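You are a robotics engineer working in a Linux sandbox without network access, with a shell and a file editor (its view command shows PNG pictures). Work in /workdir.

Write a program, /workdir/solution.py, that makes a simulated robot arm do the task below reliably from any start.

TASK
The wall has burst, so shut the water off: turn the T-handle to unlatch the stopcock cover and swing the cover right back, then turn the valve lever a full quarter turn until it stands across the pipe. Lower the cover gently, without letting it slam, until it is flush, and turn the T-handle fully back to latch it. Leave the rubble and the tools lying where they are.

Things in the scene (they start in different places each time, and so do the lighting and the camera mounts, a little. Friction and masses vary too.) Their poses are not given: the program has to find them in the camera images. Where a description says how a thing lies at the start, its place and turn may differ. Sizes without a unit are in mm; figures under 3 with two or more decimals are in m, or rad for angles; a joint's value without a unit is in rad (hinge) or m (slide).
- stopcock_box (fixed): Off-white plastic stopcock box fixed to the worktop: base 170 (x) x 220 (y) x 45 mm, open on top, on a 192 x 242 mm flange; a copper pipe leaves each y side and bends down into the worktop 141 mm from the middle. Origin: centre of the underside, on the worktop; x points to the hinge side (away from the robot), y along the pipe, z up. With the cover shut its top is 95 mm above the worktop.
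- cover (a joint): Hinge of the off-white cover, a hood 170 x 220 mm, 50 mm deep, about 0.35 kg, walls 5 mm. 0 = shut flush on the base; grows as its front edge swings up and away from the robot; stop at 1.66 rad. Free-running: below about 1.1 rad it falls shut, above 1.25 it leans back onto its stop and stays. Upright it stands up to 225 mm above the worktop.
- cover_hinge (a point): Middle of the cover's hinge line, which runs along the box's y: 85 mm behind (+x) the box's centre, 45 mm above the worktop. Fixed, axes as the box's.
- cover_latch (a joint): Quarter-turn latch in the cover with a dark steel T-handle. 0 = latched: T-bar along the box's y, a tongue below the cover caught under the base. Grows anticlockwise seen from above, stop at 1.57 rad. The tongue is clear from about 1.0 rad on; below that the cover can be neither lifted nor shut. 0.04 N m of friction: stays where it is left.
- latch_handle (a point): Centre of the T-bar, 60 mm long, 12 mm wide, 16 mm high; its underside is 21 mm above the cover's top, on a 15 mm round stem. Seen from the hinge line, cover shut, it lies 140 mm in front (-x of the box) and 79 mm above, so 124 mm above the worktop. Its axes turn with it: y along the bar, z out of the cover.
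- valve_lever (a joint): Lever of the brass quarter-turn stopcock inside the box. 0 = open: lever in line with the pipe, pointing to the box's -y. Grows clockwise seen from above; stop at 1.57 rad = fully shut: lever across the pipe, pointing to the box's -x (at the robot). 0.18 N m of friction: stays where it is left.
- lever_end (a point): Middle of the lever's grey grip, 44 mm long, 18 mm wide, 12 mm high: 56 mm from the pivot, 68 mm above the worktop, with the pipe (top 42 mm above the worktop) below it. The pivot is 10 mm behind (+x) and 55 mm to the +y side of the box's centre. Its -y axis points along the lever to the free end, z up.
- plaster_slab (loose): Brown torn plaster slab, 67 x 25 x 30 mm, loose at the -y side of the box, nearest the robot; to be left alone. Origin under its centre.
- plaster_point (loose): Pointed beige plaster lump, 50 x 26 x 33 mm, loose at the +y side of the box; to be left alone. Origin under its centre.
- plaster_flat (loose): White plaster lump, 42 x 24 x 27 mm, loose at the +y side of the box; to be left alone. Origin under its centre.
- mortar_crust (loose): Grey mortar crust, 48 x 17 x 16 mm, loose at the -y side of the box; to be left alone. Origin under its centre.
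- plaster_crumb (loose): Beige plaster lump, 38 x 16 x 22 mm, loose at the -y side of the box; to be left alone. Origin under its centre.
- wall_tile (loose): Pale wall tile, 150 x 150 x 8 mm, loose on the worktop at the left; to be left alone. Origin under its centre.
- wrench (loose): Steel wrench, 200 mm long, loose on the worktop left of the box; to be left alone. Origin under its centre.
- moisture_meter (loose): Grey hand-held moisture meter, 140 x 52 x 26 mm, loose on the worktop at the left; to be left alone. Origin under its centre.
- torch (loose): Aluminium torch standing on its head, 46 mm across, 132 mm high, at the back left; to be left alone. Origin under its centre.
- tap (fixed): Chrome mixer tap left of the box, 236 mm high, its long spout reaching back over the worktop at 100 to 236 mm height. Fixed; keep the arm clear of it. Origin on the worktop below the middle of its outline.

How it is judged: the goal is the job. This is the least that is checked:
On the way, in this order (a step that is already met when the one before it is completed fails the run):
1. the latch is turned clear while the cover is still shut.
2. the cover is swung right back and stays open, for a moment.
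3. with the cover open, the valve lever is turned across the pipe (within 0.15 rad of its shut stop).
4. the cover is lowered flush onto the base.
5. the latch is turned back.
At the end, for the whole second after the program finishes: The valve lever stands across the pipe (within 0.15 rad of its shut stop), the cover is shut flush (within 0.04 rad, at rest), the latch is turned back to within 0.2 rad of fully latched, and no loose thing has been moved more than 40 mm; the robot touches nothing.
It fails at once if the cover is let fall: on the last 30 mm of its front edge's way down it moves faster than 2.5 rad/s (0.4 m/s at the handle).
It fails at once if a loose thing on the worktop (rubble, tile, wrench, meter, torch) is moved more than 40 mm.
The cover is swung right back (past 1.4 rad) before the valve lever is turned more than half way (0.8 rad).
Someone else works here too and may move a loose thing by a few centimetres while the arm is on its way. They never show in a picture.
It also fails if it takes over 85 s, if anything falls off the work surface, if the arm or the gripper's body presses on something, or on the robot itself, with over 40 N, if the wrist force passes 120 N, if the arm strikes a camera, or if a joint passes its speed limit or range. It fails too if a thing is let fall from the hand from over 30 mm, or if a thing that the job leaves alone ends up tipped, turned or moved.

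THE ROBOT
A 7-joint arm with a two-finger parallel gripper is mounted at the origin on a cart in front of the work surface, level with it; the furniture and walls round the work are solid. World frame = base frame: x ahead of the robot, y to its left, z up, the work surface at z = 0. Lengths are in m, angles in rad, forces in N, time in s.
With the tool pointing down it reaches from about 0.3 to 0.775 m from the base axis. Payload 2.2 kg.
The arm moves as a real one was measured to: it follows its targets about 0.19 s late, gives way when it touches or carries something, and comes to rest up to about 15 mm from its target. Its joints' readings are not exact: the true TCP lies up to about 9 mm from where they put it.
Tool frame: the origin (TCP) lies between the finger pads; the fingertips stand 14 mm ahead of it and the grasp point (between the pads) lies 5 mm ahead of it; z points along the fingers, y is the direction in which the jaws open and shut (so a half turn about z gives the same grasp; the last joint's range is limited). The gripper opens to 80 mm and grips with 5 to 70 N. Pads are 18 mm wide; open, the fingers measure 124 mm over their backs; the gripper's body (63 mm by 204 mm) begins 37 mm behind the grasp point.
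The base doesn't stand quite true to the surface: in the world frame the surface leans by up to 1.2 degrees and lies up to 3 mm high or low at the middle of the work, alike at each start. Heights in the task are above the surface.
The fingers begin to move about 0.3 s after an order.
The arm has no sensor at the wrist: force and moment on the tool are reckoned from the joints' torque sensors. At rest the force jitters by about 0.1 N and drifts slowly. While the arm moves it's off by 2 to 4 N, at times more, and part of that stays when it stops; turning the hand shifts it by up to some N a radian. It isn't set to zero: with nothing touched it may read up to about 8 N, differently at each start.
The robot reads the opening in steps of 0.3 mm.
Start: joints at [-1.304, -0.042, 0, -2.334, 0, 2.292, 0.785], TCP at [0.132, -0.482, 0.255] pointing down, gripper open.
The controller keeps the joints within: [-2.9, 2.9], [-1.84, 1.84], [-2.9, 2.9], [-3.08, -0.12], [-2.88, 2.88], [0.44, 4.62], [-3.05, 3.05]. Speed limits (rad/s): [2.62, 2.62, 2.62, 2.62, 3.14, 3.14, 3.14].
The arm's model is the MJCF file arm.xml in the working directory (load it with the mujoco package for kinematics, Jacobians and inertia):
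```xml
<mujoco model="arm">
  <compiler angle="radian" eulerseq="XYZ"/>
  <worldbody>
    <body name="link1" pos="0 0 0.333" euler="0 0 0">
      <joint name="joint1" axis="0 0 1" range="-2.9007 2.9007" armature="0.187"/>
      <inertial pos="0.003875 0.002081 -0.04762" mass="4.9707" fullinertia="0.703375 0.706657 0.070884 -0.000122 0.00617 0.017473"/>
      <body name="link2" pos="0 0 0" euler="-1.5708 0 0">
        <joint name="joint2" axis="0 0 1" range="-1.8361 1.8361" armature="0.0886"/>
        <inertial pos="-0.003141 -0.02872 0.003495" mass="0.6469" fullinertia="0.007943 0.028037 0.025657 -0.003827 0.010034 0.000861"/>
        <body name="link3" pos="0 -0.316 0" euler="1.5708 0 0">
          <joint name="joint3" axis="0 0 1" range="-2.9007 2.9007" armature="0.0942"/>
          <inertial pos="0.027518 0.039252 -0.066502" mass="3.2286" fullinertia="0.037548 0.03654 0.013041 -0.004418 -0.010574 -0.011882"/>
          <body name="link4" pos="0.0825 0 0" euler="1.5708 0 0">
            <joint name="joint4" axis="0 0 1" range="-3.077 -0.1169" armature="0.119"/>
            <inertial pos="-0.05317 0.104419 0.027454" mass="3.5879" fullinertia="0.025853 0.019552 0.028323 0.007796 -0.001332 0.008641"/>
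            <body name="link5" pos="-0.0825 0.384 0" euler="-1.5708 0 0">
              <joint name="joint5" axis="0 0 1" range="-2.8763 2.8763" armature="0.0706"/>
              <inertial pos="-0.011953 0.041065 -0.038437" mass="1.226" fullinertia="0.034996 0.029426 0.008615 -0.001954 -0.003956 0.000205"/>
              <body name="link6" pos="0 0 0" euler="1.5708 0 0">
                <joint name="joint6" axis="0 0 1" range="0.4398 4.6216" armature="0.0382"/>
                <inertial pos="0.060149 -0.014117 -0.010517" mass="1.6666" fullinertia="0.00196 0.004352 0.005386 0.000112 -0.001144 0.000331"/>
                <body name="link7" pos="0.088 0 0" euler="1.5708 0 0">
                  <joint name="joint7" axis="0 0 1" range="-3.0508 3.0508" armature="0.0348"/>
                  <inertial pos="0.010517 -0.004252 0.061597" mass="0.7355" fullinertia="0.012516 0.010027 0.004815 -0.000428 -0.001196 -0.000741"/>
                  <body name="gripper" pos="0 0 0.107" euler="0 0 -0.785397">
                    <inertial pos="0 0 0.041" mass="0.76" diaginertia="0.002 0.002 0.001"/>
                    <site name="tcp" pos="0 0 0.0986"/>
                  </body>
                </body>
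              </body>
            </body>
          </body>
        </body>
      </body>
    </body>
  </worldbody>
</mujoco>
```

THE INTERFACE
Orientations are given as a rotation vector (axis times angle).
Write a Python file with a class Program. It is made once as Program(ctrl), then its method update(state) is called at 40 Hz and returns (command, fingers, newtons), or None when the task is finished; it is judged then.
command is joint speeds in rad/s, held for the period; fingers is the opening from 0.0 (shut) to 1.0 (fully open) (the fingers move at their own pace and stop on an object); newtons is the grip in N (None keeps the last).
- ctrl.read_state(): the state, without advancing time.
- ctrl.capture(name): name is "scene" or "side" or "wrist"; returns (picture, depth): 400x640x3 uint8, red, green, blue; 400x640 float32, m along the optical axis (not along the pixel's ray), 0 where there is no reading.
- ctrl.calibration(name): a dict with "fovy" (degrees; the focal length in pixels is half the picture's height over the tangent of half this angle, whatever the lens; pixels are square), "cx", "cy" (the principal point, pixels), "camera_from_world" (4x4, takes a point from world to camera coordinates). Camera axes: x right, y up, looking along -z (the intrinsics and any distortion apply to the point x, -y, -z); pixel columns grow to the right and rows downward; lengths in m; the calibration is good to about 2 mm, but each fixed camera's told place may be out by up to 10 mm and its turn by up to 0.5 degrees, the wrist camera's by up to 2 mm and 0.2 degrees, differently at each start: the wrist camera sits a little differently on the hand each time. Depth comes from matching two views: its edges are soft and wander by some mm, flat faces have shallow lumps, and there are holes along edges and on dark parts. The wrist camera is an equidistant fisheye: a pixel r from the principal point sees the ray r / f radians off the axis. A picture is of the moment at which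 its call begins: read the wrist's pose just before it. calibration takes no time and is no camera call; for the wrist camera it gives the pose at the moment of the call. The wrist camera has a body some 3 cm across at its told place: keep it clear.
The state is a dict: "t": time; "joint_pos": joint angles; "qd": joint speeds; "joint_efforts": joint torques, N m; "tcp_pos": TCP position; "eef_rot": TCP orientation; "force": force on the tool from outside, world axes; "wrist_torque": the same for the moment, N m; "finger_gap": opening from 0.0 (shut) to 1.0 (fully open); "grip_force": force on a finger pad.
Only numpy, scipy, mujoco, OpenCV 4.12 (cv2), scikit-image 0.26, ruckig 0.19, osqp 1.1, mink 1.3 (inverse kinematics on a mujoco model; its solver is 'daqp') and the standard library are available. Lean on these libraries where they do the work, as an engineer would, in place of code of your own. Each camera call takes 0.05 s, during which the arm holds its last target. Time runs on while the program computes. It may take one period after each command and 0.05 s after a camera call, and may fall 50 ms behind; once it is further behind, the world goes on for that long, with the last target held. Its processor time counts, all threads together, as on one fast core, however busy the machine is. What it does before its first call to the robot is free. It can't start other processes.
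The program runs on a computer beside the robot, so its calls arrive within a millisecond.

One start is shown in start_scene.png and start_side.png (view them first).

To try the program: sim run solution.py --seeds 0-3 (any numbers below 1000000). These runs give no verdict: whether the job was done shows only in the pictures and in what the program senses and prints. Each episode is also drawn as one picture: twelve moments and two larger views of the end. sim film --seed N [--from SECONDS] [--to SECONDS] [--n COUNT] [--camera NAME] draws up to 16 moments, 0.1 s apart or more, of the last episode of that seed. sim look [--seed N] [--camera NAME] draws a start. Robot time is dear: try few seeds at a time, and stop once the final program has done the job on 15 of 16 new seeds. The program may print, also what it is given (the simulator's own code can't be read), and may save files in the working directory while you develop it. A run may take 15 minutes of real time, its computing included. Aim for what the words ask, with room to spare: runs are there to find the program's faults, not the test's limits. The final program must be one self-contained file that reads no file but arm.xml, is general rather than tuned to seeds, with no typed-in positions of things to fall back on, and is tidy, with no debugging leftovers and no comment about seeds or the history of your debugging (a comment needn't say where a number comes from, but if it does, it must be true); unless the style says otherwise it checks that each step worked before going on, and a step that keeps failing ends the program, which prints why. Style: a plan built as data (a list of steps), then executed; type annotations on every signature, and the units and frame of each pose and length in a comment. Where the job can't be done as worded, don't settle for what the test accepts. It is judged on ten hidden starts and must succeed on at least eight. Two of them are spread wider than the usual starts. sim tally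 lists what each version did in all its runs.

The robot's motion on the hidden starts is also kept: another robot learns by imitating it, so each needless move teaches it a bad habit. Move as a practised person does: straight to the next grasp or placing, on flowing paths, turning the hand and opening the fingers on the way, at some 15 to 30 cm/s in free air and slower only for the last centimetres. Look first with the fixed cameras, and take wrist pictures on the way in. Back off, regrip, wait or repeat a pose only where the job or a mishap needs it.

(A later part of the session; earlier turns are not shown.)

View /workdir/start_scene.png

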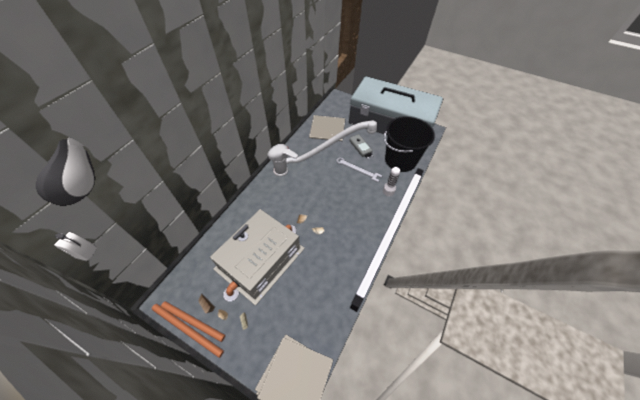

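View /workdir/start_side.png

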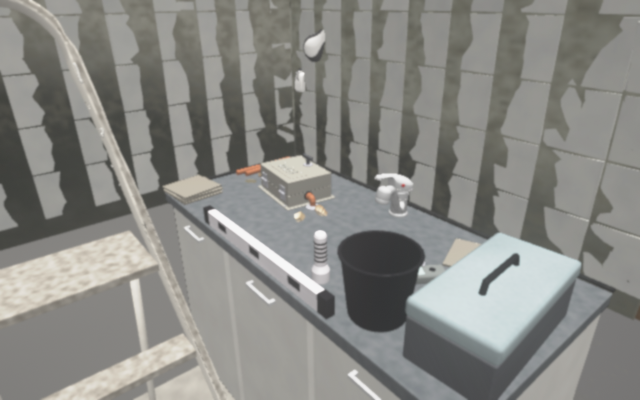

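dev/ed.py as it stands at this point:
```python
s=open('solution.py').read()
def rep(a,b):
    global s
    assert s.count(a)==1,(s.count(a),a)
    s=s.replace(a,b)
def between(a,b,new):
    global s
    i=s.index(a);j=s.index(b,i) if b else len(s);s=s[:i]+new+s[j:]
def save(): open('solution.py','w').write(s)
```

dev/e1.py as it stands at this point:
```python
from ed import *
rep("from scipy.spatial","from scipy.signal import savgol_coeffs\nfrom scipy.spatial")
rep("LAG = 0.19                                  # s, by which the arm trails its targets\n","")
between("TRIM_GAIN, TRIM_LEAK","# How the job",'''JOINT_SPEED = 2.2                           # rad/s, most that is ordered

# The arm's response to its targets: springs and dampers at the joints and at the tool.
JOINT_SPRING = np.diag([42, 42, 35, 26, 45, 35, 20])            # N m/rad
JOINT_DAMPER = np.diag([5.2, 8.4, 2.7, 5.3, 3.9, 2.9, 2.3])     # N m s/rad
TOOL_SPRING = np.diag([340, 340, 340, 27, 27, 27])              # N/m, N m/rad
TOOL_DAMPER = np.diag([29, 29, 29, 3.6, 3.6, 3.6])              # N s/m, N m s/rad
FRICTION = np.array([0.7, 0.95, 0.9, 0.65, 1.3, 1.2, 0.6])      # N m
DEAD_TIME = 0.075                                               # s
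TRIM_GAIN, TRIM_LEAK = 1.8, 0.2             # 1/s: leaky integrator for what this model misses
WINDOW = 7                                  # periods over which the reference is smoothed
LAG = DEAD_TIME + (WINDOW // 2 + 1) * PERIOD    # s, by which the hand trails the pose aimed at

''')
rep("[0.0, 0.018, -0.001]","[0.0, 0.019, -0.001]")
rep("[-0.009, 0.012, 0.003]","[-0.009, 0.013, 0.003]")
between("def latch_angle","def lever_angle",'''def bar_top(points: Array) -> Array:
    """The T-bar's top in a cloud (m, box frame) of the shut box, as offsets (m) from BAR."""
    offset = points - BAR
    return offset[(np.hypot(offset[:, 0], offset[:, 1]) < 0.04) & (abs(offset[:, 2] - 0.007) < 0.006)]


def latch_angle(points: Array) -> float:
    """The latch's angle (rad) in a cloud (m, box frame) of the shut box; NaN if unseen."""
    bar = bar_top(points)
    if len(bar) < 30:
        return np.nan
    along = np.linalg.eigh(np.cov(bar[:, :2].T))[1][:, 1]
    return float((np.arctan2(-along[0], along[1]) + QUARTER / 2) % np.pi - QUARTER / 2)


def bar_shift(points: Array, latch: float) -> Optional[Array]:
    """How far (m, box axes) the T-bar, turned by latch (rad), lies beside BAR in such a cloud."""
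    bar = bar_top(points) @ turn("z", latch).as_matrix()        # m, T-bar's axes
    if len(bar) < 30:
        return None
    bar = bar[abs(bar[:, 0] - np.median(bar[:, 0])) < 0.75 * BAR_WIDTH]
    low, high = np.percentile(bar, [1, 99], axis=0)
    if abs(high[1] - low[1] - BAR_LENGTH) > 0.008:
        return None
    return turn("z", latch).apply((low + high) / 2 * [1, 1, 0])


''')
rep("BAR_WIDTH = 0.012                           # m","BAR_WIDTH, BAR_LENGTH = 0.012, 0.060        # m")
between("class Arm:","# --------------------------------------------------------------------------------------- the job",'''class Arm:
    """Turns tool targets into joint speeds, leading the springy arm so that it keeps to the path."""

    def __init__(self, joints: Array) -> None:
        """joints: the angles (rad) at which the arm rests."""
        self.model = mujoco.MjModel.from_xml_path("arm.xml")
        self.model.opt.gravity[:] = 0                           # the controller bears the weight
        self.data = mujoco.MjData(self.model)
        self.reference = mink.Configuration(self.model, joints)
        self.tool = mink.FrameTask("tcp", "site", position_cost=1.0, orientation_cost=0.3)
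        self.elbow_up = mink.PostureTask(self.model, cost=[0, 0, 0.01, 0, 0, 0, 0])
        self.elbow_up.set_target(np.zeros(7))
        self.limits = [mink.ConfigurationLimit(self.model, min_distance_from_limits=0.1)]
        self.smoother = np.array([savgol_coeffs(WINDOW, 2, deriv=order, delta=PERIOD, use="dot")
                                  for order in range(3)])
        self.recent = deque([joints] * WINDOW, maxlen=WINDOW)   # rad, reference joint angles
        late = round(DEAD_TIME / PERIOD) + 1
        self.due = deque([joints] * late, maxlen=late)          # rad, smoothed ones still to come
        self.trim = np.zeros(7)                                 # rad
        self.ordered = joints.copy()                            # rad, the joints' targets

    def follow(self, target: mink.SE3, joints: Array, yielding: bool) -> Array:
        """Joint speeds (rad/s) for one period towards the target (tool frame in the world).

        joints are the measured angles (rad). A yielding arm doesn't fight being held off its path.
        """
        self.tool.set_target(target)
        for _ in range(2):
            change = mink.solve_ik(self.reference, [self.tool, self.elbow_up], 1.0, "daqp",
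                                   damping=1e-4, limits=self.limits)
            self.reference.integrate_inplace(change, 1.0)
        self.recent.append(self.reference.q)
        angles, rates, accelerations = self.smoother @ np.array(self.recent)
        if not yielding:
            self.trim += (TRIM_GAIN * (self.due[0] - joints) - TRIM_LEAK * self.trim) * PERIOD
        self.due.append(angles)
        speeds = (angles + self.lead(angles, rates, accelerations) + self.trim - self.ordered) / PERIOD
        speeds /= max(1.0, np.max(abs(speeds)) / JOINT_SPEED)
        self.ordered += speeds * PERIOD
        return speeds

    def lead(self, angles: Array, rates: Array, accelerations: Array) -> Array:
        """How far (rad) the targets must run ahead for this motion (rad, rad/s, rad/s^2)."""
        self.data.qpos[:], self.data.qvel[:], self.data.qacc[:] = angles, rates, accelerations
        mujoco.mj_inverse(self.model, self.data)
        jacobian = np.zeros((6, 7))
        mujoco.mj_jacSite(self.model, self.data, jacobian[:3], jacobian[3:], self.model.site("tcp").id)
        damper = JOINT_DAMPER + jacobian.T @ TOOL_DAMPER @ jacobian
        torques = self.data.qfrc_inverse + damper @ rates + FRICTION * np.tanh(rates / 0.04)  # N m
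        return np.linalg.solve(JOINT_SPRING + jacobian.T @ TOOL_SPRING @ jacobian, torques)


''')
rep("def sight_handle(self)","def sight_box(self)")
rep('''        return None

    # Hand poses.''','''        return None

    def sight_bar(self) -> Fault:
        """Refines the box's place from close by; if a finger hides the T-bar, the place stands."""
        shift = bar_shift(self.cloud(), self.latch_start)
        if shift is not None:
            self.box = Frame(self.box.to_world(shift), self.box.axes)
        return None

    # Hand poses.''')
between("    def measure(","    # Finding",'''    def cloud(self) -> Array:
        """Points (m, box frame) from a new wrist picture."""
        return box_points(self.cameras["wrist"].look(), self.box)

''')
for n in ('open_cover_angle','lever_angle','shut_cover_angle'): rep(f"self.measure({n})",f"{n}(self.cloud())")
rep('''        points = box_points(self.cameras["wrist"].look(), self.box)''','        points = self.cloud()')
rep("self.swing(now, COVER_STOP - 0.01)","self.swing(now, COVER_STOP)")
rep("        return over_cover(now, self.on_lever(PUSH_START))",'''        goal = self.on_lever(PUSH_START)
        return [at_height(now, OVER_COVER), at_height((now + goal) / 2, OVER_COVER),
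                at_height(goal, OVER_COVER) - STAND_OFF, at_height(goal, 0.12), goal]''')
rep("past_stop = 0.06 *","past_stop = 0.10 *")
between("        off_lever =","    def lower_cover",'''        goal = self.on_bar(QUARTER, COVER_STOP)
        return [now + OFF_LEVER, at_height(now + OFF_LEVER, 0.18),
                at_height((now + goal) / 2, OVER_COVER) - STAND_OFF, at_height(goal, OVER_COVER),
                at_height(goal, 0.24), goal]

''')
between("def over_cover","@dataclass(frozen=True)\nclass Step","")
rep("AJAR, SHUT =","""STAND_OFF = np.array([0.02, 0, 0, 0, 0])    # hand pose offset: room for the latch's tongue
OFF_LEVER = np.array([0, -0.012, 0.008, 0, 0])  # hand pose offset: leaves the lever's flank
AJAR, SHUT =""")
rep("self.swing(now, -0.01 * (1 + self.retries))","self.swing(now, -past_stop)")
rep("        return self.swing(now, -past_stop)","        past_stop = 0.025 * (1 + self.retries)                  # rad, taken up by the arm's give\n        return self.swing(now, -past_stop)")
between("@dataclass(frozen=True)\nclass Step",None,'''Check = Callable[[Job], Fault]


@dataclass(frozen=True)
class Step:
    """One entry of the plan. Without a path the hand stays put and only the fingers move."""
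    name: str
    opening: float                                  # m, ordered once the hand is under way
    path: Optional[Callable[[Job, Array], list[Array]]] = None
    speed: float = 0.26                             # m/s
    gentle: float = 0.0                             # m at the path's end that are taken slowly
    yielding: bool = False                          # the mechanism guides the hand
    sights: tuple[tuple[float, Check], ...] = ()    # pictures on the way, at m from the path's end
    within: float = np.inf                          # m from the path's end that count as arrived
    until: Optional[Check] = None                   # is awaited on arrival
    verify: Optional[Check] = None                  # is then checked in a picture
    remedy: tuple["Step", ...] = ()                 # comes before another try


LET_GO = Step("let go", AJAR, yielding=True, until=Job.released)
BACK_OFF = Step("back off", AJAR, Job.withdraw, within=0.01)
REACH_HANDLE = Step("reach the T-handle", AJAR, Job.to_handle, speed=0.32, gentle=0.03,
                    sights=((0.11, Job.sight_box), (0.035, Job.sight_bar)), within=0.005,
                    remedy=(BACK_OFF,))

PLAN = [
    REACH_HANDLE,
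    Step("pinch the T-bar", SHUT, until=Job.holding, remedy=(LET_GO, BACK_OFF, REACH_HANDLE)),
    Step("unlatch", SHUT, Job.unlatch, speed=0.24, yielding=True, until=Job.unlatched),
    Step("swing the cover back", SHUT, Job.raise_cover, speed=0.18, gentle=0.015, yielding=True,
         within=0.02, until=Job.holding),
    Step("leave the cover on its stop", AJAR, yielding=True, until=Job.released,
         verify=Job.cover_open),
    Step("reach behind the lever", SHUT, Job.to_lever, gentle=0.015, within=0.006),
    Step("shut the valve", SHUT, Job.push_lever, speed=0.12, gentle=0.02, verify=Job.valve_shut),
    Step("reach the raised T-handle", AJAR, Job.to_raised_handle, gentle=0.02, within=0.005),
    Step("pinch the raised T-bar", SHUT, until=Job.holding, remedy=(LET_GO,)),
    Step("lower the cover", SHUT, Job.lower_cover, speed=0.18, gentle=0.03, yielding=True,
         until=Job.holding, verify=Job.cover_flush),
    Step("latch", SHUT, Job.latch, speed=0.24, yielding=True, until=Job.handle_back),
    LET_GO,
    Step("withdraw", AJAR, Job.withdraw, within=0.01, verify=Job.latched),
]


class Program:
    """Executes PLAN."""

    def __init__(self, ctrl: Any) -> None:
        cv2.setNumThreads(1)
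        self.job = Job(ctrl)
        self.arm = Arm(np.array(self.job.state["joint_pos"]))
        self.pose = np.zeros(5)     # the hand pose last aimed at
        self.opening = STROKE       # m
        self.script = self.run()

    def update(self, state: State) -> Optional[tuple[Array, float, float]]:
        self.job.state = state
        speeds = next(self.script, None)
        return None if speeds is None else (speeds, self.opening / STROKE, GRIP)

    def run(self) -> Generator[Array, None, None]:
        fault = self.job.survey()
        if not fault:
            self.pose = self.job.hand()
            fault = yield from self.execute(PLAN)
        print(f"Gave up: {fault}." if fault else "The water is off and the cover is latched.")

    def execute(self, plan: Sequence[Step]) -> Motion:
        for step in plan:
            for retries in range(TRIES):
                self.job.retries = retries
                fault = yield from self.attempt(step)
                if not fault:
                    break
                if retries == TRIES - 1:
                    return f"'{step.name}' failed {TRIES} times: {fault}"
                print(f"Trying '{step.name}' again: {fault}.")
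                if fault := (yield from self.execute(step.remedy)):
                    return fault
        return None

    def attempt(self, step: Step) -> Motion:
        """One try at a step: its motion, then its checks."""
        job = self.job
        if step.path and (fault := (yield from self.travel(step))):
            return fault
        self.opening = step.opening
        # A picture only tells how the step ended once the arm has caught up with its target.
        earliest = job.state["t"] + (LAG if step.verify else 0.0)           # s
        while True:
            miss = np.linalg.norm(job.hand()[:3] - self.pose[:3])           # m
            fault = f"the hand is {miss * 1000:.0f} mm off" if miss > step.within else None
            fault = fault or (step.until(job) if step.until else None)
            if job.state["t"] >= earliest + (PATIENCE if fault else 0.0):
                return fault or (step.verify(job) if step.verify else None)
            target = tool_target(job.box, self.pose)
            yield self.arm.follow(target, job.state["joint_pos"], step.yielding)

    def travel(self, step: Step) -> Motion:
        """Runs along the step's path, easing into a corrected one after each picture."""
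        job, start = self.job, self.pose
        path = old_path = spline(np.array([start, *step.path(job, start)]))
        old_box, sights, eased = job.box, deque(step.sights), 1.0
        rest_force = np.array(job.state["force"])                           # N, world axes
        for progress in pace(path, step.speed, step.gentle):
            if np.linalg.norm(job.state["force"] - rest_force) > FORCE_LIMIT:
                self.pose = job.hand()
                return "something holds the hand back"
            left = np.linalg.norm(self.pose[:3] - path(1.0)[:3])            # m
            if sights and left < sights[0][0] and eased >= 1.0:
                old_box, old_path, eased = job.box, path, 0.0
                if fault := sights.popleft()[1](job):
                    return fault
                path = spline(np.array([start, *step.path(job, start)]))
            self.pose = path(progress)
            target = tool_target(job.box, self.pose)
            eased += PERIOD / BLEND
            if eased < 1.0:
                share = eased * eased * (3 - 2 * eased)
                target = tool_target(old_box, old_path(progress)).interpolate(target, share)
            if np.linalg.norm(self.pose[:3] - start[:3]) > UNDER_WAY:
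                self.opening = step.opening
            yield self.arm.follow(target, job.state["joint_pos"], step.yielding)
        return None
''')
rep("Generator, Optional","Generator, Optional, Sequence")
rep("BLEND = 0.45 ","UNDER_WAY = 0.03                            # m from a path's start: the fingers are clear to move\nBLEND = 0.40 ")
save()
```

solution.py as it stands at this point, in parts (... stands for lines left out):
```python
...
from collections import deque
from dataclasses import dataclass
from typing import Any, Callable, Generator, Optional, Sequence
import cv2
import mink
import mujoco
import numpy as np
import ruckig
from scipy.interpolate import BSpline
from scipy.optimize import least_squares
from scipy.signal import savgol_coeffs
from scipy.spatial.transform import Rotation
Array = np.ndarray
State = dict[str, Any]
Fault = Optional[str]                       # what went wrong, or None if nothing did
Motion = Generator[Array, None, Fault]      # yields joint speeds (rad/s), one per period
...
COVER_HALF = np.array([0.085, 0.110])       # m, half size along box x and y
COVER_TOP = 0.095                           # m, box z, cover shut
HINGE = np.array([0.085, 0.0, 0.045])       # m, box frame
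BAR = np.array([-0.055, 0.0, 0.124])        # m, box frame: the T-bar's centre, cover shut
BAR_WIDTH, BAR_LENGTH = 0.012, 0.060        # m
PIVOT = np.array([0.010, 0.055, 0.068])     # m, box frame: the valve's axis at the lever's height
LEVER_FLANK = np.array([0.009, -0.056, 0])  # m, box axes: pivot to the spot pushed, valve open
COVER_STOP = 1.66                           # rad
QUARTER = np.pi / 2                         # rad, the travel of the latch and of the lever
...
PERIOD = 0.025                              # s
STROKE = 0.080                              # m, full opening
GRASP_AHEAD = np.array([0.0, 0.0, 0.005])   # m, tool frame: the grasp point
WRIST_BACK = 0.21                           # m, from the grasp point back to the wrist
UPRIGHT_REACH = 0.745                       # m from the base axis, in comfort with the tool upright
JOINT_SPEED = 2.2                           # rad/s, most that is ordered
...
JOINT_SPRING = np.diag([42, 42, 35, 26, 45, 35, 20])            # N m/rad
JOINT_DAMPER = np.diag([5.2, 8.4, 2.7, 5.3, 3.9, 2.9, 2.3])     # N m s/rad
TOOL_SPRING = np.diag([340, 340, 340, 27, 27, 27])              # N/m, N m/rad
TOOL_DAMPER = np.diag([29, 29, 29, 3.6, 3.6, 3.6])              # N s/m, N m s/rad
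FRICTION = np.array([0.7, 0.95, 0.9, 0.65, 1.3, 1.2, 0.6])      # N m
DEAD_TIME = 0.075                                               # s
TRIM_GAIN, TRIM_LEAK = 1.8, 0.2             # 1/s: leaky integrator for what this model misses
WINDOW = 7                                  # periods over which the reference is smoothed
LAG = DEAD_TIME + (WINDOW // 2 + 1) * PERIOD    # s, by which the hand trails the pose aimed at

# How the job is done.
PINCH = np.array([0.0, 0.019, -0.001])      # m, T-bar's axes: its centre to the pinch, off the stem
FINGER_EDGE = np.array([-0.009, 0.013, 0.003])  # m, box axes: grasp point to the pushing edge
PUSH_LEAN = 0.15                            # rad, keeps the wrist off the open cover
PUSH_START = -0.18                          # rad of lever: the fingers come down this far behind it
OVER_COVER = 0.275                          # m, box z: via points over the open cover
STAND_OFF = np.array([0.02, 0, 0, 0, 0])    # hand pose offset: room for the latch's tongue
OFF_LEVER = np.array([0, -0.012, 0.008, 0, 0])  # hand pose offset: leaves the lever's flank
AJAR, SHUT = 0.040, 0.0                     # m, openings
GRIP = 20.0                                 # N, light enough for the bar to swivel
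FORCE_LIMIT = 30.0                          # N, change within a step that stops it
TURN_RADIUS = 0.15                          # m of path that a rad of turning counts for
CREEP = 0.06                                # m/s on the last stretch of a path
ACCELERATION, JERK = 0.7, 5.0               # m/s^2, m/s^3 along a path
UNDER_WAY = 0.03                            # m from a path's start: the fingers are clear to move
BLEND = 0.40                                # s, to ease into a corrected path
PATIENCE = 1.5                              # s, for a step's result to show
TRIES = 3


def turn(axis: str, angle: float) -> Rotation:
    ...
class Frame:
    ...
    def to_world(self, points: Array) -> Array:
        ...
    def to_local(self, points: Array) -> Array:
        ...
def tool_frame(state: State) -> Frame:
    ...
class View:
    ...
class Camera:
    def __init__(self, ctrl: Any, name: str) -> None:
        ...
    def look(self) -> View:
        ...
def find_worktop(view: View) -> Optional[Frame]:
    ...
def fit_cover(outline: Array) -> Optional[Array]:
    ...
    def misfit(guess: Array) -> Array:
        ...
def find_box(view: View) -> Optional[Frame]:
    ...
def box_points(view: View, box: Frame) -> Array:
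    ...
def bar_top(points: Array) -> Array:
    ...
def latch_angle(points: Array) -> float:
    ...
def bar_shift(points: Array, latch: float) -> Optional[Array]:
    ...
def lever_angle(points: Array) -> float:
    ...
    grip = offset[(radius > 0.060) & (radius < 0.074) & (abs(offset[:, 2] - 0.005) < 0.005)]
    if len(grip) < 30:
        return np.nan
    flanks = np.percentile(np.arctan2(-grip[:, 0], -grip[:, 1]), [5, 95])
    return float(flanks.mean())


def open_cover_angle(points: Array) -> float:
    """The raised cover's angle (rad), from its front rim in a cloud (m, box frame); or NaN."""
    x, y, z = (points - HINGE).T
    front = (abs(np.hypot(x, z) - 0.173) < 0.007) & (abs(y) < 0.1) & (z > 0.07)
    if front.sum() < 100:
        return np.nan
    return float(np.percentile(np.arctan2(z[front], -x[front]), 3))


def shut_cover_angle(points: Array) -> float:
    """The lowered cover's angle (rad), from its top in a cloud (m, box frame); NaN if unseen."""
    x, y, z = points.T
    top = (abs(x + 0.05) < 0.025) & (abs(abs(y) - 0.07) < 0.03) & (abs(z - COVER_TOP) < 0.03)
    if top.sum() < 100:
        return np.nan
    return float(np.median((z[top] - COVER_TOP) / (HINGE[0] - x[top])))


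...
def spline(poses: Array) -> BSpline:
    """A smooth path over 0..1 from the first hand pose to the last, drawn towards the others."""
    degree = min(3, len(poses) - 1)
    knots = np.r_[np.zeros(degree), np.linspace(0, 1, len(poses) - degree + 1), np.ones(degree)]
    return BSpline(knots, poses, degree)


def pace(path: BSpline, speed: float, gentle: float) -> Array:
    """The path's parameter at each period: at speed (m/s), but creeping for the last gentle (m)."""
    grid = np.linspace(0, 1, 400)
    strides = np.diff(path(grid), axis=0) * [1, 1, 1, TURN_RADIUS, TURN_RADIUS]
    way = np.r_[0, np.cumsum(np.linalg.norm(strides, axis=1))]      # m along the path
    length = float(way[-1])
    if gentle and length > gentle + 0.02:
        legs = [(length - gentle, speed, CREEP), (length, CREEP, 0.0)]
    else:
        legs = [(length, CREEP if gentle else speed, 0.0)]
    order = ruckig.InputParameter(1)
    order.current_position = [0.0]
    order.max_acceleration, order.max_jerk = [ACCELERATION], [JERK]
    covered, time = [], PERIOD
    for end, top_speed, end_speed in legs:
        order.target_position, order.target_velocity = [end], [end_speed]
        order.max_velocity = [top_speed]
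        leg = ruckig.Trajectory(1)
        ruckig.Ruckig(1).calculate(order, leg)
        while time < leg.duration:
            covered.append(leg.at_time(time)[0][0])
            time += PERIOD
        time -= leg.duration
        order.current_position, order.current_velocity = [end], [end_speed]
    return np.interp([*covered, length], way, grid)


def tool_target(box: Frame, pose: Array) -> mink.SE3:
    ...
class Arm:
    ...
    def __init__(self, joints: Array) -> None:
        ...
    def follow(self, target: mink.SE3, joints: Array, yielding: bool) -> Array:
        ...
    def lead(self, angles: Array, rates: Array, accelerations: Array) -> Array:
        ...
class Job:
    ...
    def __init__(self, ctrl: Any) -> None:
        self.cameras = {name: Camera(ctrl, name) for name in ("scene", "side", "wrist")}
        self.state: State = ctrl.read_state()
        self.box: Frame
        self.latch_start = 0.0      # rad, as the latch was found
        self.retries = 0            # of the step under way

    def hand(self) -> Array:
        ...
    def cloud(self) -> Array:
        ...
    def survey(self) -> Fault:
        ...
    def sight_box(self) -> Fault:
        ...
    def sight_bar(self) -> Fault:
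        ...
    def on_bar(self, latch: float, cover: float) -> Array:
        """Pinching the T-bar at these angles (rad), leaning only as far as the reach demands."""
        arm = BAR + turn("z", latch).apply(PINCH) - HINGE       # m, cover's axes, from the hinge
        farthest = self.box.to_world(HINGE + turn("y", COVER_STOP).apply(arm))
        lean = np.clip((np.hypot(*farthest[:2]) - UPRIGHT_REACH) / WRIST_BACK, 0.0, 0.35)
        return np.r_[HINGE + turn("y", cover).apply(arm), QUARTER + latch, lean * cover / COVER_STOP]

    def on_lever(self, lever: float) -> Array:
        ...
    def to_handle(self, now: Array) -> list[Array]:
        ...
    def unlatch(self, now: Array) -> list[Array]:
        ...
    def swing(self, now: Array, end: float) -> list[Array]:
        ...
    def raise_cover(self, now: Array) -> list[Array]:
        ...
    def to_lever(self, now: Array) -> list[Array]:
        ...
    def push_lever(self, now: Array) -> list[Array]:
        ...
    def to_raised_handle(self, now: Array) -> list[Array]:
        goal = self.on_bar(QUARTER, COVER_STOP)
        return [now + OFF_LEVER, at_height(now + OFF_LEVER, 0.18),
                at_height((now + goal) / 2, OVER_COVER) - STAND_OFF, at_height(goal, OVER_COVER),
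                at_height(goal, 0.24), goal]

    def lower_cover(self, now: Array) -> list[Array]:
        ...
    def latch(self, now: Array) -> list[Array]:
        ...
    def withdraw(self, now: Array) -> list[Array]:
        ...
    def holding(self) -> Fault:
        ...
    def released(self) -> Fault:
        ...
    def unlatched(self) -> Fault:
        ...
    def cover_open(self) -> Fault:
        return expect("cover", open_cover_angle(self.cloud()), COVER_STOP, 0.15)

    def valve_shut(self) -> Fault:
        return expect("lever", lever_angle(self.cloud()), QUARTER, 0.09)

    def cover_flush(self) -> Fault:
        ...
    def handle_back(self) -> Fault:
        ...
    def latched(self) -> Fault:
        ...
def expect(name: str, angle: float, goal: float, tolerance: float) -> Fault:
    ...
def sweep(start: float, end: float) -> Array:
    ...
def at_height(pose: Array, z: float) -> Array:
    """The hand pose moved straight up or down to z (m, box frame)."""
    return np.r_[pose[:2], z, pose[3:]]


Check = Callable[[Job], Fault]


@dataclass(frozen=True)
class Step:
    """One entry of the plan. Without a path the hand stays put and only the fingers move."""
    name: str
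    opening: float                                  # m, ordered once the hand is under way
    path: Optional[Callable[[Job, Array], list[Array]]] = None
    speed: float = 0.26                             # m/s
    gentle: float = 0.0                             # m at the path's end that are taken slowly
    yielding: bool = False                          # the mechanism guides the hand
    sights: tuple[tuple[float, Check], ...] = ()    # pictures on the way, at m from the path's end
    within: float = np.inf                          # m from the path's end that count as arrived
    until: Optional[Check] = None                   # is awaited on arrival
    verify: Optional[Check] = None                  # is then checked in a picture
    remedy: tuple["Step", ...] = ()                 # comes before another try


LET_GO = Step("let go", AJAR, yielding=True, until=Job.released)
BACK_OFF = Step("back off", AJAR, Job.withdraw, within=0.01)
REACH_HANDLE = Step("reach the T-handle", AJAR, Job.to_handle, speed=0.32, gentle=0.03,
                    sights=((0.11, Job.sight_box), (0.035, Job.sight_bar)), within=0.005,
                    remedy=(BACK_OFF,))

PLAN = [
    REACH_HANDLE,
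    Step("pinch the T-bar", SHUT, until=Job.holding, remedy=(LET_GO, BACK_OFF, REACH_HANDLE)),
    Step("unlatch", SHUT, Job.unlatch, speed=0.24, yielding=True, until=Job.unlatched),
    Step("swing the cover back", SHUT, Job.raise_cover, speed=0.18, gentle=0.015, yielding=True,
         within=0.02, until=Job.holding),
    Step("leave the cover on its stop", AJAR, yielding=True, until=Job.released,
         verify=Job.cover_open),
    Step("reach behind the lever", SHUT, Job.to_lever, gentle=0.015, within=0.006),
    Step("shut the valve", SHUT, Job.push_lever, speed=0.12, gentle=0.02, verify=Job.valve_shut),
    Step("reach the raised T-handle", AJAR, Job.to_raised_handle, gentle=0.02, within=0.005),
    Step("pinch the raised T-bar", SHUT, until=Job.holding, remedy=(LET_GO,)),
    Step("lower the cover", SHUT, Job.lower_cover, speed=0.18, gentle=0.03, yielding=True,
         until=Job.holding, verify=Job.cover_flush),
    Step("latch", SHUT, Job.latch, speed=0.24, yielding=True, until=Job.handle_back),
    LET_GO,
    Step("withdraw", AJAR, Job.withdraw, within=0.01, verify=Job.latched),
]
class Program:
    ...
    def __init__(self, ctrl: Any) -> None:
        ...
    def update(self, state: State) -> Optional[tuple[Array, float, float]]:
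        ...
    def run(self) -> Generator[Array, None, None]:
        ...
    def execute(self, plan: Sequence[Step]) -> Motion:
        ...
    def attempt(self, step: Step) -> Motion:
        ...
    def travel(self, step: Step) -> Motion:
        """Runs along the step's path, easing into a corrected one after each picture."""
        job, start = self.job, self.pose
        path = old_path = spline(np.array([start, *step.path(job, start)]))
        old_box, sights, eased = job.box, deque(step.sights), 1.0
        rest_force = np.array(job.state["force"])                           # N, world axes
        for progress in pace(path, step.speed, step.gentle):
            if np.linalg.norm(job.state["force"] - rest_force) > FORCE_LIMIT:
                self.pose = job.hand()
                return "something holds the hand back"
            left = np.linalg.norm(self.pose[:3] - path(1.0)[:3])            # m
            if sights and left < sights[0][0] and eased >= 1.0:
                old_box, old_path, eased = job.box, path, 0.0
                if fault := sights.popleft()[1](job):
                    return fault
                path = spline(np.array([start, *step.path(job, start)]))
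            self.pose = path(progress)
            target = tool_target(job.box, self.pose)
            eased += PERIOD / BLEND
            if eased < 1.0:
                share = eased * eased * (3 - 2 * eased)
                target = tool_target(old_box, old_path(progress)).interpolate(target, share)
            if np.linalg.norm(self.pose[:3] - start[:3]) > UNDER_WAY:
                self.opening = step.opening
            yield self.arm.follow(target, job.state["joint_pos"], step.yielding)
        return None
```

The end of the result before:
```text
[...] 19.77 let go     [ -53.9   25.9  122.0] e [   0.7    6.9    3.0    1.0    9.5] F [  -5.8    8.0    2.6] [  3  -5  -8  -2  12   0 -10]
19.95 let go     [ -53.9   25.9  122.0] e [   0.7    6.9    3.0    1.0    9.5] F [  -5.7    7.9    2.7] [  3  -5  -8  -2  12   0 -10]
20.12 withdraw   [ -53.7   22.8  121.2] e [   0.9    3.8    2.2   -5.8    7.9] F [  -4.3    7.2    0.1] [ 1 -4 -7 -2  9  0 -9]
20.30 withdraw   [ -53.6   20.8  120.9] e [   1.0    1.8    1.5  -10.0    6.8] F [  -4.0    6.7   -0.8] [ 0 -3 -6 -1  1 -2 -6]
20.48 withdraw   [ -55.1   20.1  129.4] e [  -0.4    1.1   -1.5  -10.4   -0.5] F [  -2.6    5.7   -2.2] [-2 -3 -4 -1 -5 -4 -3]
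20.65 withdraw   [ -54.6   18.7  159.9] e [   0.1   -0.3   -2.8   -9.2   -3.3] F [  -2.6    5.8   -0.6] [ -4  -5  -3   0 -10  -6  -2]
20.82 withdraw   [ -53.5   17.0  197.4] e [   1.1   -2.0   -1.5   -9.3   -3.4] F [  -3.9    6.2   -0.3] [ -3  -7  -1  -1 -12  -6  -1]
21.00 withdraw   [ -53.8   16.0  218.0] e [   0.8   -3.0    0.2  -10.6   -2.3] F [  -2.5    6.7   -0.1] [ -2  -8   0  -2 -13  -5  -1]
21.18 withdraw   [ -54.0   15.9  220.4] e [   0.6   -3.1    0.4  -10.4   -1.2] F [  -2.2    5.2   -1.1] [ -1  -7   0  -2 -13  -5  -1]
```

```bash
cd /workdir; cat > dev/e2.py <<'E'
from ed import *
rep("[0.0, 0.019, -0.001]","[0.0, 0.018, -0.001]")
rep("OVER_COVER = 0.275","OVER_COVER = 0.260")
rep("OFF_LEVER = np.array([0, -0.012, 0.008, 0, 0])  #","OFF_LEVER = np.array([0, -0.016, 0, 0, 0])  #")
rep('''        return [now + OFF_LEVER, at_height(now + OFF_LEVER, 0.18),
''','''        clear = now + OFF_LEVER
        return [clear, at_height(clear, now[2] + 0.025), at_height(clear, 0.20),
''')
rep("at_height(goal, 0.24), goal]","at_height(goal, 0.235), goal]")
rep("CREEP = 0.06                                # m/s on the last stretch of a path\n","")
rep("speed: float, gentle: float) -> Array:","speed: float, gentle: float, creep: float) -> Array:")
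rep("at speed (m/s), but creeping for the last gentle (m).","at speed, then at creep (m/s) for the last gentle (m).")
s_=__import__('ed');s_.s=s_.s.replace("CREEP","creep")
rep("that are taken slowly\n","that are taken slowly\n    creep: float = 0.06                             # m/s on that stretch\n")
rep("step.speed, step.gentle)","step.speed, step.gentle, step.creep)")
rep('''speed=0.18, gentle=0.03, yielding=True,
         until''','''speed=0.18, gentle=0.018, creep=0.03,
         yielding=True, until''')
between("def open_cover_angle","def shut_cover_angle",'''def raised_cover(points: Array) -> tuple[float, float]:
    """From the raised cover's front wall in a cloud (m, box frame): the cover's angle (rad), and
    how much higher (m) the wall lies than the box frame puts it. NaN if unseen."""
    x, y, z = (points - HINGE).T
    length = 2 * COVER_HALF[0]
    wall = (abs(np.hypot(x, z) - length) < 0.012) & (abs(abs(y) - 0.07) < 0.03) & (z > 0.07)
    if wall.sum() < 100:
        return np.nan, np.nan
    angle = np.percentile(np.arctan2(z[wall], -x[wall]), 3)     # rad, of the wall's rim
    return float(angle), float(np.median(z[wall] * np.sin(angle) - x[wall] * np.cos(angle)) - length)


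''')
rep('''        return expect("cover", open_cover_angle(self.cloud()), COVER_STOP, 0.15)''','''        angle, self.raised_by = raised_cover(self.cloud())
        return expect("cover", angle, COVER_STOP, 0.15)''')
rep("        self.retries = 0 ","        self.raised_by = 0.0        # m, box z: the open cover as seen, less as reckoned\n        self.retries = 0 ")
rep('''        return np.r_[HINGE + turn("y", cover).apply(arm), QUARTER + latch, lean * cover / COVER_STOP]''','''        upright = np.r_[HINGE + turn("y", cover).apply(arm), QUARTER + latch, 0.0]
        return upright + np.array([0, 0, self.raised_by, 0, lean]) * cover / COVER_STOP''')
rep('''lever_angle(self.cloud()), QUARTER, 0.09)''','''np.minimum(lever_angle(self.cloud()), QUARTER), QUARTER, 0.07)''')
save()
E
python dev/e2.py; cat >> dev/tail.py <<'E'
_la=lever_angle;_rc=raised_cover
def lever_angle(p):
    r=_la(p);print('      raw lever %.3f'%r);return r
def raised_cover(p):
    r=_rc(p);print('      raised by %.1f'%(r[1]*1e3));return r
E
cat solution.py dev/tail.py > dev/dbg.py; sim run dev/dbg.py --seeds 2-5 | tee dev/out.txt
```

```text
seed 2: ran (22.22 s, 0.05 s of it while the program computed)
  peaks (forces smoothed over 0.04 s; joint_speed as a share of its limit): {'wrist_N': 10.32, 'joint_speed': 0.53}
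  printed:
       shift [-0.8  2.7  0. ] at [ -58.1   23.1  174.4 1616.3  -14.3]
    3.52 reach the T-handle           err [ 1.2  1.   2.8 -0.6 -1.5] gap 39.9 dF 4.5 
       box [ 504.1 -186.6    7. ] [-653.8  -11.9  -29.8] scene [ -3.7  16.1 -10.1] latch 0.084
    4.15 pinch the T-bar              err [ 0.4  1.2  0.3  0.  -3.3] gap 12.1 dF 13.2 
          latch 1.550
    5.58 unlatch                      err [ -0.8   1.9   0.4 -20.9  -3.1] gap 11.8 dF 15.0 
    7.80 swing the cover back         err [-5.2 -0.8  1.2 -5.3 -2. ] gap 11.8 dF 10.3 
          raised by -3.7
          cover 1.688
    8.22 leave the cover on its stop  err [-3.5 -0.8  0.3 -5.9 -0.8] gap 20.4 dF 2.9 
    10.40 reach behind the lever       err [-0.6  0.4  2.3  0.9 -0.6] gap 0.6 dF 4.7 
          raw lever 1.609
          lever 1.571
    11.97 shut the valve               err [-1.8 -5.2  0.2 -3.  -3.8] gap 0.6 dF 14.2 
    14.43 reach the raised T-handle    err [-0.   1.   2.   1.8  1.9] gap 39.9 dF 7.3 
    15.05 pinch the raised T-bar       err [0.1 0.1 0.7 0.7 1.1] gap 12.1 dF 5.7 
          cover -0.005
    17.80 lower the cover              err [-2.   1.1  1.8  0.4 -4.5] gap 11.8 dF 14.4 
          latch 0.000
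    19.35 latch                        err [-1.2  4.3  1.8  8.   3.6] gap 11.8 dF 6.7 
    19.77 let go                       err [-0.8  3.   1.6  0.3  3.3] gap 20.4 dF 2.6 
          cover -0.002
          latch 0.005
    20.88 withdraw                     err [ 1.6 -2.7  0.2 -8.3 -1.9] gap 39.9 dF 3.6 
    The water is off and the cover is latched.
    /workdir/dev/r_3e6b.pkl late [(0.05, 0.075), (2.35, 0.075), (2.8, 0.075), (8.22, 0.075), (11.97, 0.075), (17.8, 0.075)]
seed 3: ran (22.22 s, 0.05 s of it while the program computed)
  peaks (forces smoothed over 0.04 s; joint_speed as a share of its limit): {'wrist_N': 10.95, 'joint_speed': 0.54}
  printed:
       shift [0.2 3.6 0. ] at [ -51.9   17.   173.4 1618.    -8.5]
    3.58 reach the T-handle           err [ 1.9  0.9  4.1 -2.3 -0.1] gap 39.9 dF 4.9 
       box [ 464.9 -136.3    5.4] [-275.2   -9.1  -28.4] scene [ 1.1  2.8 -7.5] latch 0.078
    4.20 pinch the T-bar              err [ 0.9  1.2  0.3 -1.7 -2.7] gap 12.1 dF 12.9 
          latch 1.549
    5.62 unlatch                      err [ -1.3   0.6   0.2 -21.4  -4.9] gap 11.8 dF 16.6 
    7.85 swing the cover back         err [-4.2 -1.9  2.4 -5.   0.4] gap 11.8 dF 9.6 
          raised by -1.6
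          cover 1.672
    8.28 leave the cover on its stop  err [-2.7 -1.8  1.5 -5.   0.9] gap 20.4 dF 1.0 
    10.45 reach behind the lever       err [-0.4  0.3  2.3  2.7 -0. ] gap 0.6 dF 4.9 
          raw lever 1.600
          lever 1.571
    12.00 shut the valve               err [-0.5 -5.8 -0.4 -3.4 -1.9] gap 0.6 dF 13.1 
    14.43 reach the raised T-handle    err [-0.   0.2  2.8  1.7  1.1] gap 39.9 dF 8.0 
    15.05 pinch the raised T-bar       err [-0.  -0.7  0.9 -1.9  0.3] gap 12.4 dF 6.3 
          cover 0.001
    17.80 lower the cover              err [-1.2 -0.   2.4 -2.1 -1.3] gap 11.8 dF 14.5 
          latch 0.000
    19.35 latch                        err [-0.5  3.   2.7  5.6  8.7] gap 11.8 dF 9.0 
    19.77 let go                       err [-0.7  2.2  2.3 -1.   7.7] gap 20.4 dF 4.6 
          cover 0.002
          latch 0.001
    20.88 withdraw                     err [ 0.8 -2.7  0.8 -7.2 -0.7] gap 39.9 dF 3.9 
    The water is off and the cover is latched.
    /workdir/dev/r_b9eb.pkl late [(0.05, 0.075), (2.42, 0.075), (2.88, 0.075), (8.28, 0.075), (12.0, 0.075), (17.8, 0.075)]
seed 4: ran (22.7 s, 0.1 s of it while the program computed)
  peaks (forces smoothed over 0.04 s; joint_speed as a share of its limit): {'wrist_N': 9.91, 'joint_speed': 0.54}
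  printed:
       shift [-0.6  4.3  0. ] at [ -56.4   14.2  182.6 1616.8  -13.1]
    3.92 reach the T-handle           err [ 0.9  1.   3.6 -5.9 -1.6] gap 39.9 dF 11.0 
       box [543.6  -8.7   4.7] [-258.1  -15.4  -26.1] scene [-10.2  -4.    4. ] latch 0.076
    4.58 pinch the T-bar              err [-0.2  1.3  0.3 -5.  -3.9] gap 11.8 dF 8.8 
          latch 1.550
    6.00 unlatch                      err [ -2.6  -0.3   0.3 -21.2  -6.8] gap 11.8 dF 7.7 
    8.22 swing the cover back         err [-4.9 -3.5  2.6 -4.2 -2.4] gap 11.8 dF 7.7 
          raised by -3.9
          cover 1.676
    8.65 leave the cover on its stop  err [-3.3 -3.2  1.6 -4.4 -1.4] gap 20.4 dF 2.0 
    10.82 reach behind the lever       err [-0.6  0.2  2.3  1.  -0.6] gap 0.6 dF 3.9 
          raw lever 1.574
          lever 1.571
    12.38 shut the valve               err [ 1.3 -7.5 -0.2 -5.5 -1.6] gap 0.6 dF 12.9 
    14.82 reach the raised T-handle    err [0.  1.  2.1 1.6 1.8] gap 39.9 dF 7.9 
    15.45 pinch the raised T-bar       err [ 0.6 -2.7  0.9 -3.   1.2] gap 12.4 dF 6.6 
          cover -0.007
    18.20 lower the cover              err [ 0.5 -1.1  2.7 -1.8 -0.6] gap 11.8 dF 13.1 
          latch 0.000
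    19.75 latch                        err [-0.8 -0.2  2.8  5.1  3.9] gap 11.8 dF 6.1 
    20.18 let go                       err [-1.  -0.2  2.3  0.2  2.9] gap 20.4 dF 2.9 
          cover -0.001
          latch -0.004
    21.30 withdraw                     err [ 1.7 -2.   0.1 -1.1 -1.2] gap 39.9 dF 4.2 
    The water is off and the cover is latched.
    /workdir/dev/r_4123.pkl late [(0.05, 0.075), (2.75, 0.075), (3.2, 0.075), (8.65, 0.075), (12.38, 0.075), (18.2, 0.075)]
seed 5: ran (22.35 s, 0.05 s of it while the program computed)
  peaks (forces smoothed over 0.04 s; joint_speed as a share of its limit): {'wrist_N': 9.71, 'joint_speed': 0.57}
  printed:
       shift [-0.6  4.2  0. ] at [ -54.4   16.3  179.6 1595.8  -10. ]
    3.62 reach the T-handle           err [ 1.1  1.8  3.2 -4.4 -0.7] gap 39.9 dF 6.5 
       box [ 557.2 -185.8    4. ] [-315.8  -10.6  -30.2] scene [-2.8  1.7 -1.5] latch 0.050
    4.25 pinch the T-bar              err [ 0.6  2.   0.2 -4.1 -2.3] gap 12.1 dF 9.7 
          latch 1.553
    5.70 unlatch                      err [ -3.7  -0.7   0.1 -18.2 -10.1] gap 11.8 dF 10.7 
    7.92 swing the cover back         err [-5.  -2.8  2.5 -6.3 -6.7] gap 11.8 dF 8.2 
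          raised by -1.4
          cover 1.663
    8.35 leave the cover on its stop  err [-3.3 -2.8  1.4 -6.3 -5.2] gap 20.4 dF 2.1 
    10.53 reach behind the lever       err [-1.1  1.   1.9 -5.9 -1.2] gap 0.6 dF 4.2 
          raw lever 1.582
          lever 1.571
    12.10 shut the valve               err [ 2.6 -8.1 -0.3 -3.2 -0.4] gap 0.6 dF 15.4 
    14.53 reach the raised T-handle    err [0.5 1.2 2.7 2.4 1.7] gap 39.9 dF 9.2 
    15.15 pinch the raised T-bar       err [ 0.4 -2.   0.9 -2.5  0.6] gap 12.1 dF 5.5 
          cover 0.004
    17.93 lower the cover              err [ 1.7 -1.6  5.5  0.8  3.8] gap 11.8 dF 10.9 
          latch 0.000
    19.48 latch                        err [-0.7 -1.7  5.8  4.3  8.1] gap 11.8 dF 6.3 
    19.90 let go                       err [-1.3 -1.7  4.4 -0.8  5.4] gap 20.4 dF 3.7 
          cover 0.003
          latch -0.002
    21.00 withdraw                     err [ 1.5 -1.  -0.2  1.4 -0.3] gap 39.9 dF 4.2 
    The water is off and the cover is latched.
    /workdir/dev/r_f8dd.pkl late [(0.05, 0.075), (2.45, 0.075), (2.9, 0.075), (8.35, 0.075), (12.1, 0.075), (17.93, 0.075)]
seed 2 drawn, picture: /workdir/pics/film_13_2.png
seed 3 drawn, picture: /workdir/pics/film_13_3.png
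seed 4 drawn, picture: /workdir/pics/film_13_4.png
seed 5 drawn, picture: /workdir/pics/film_13_5.png
4 run
```

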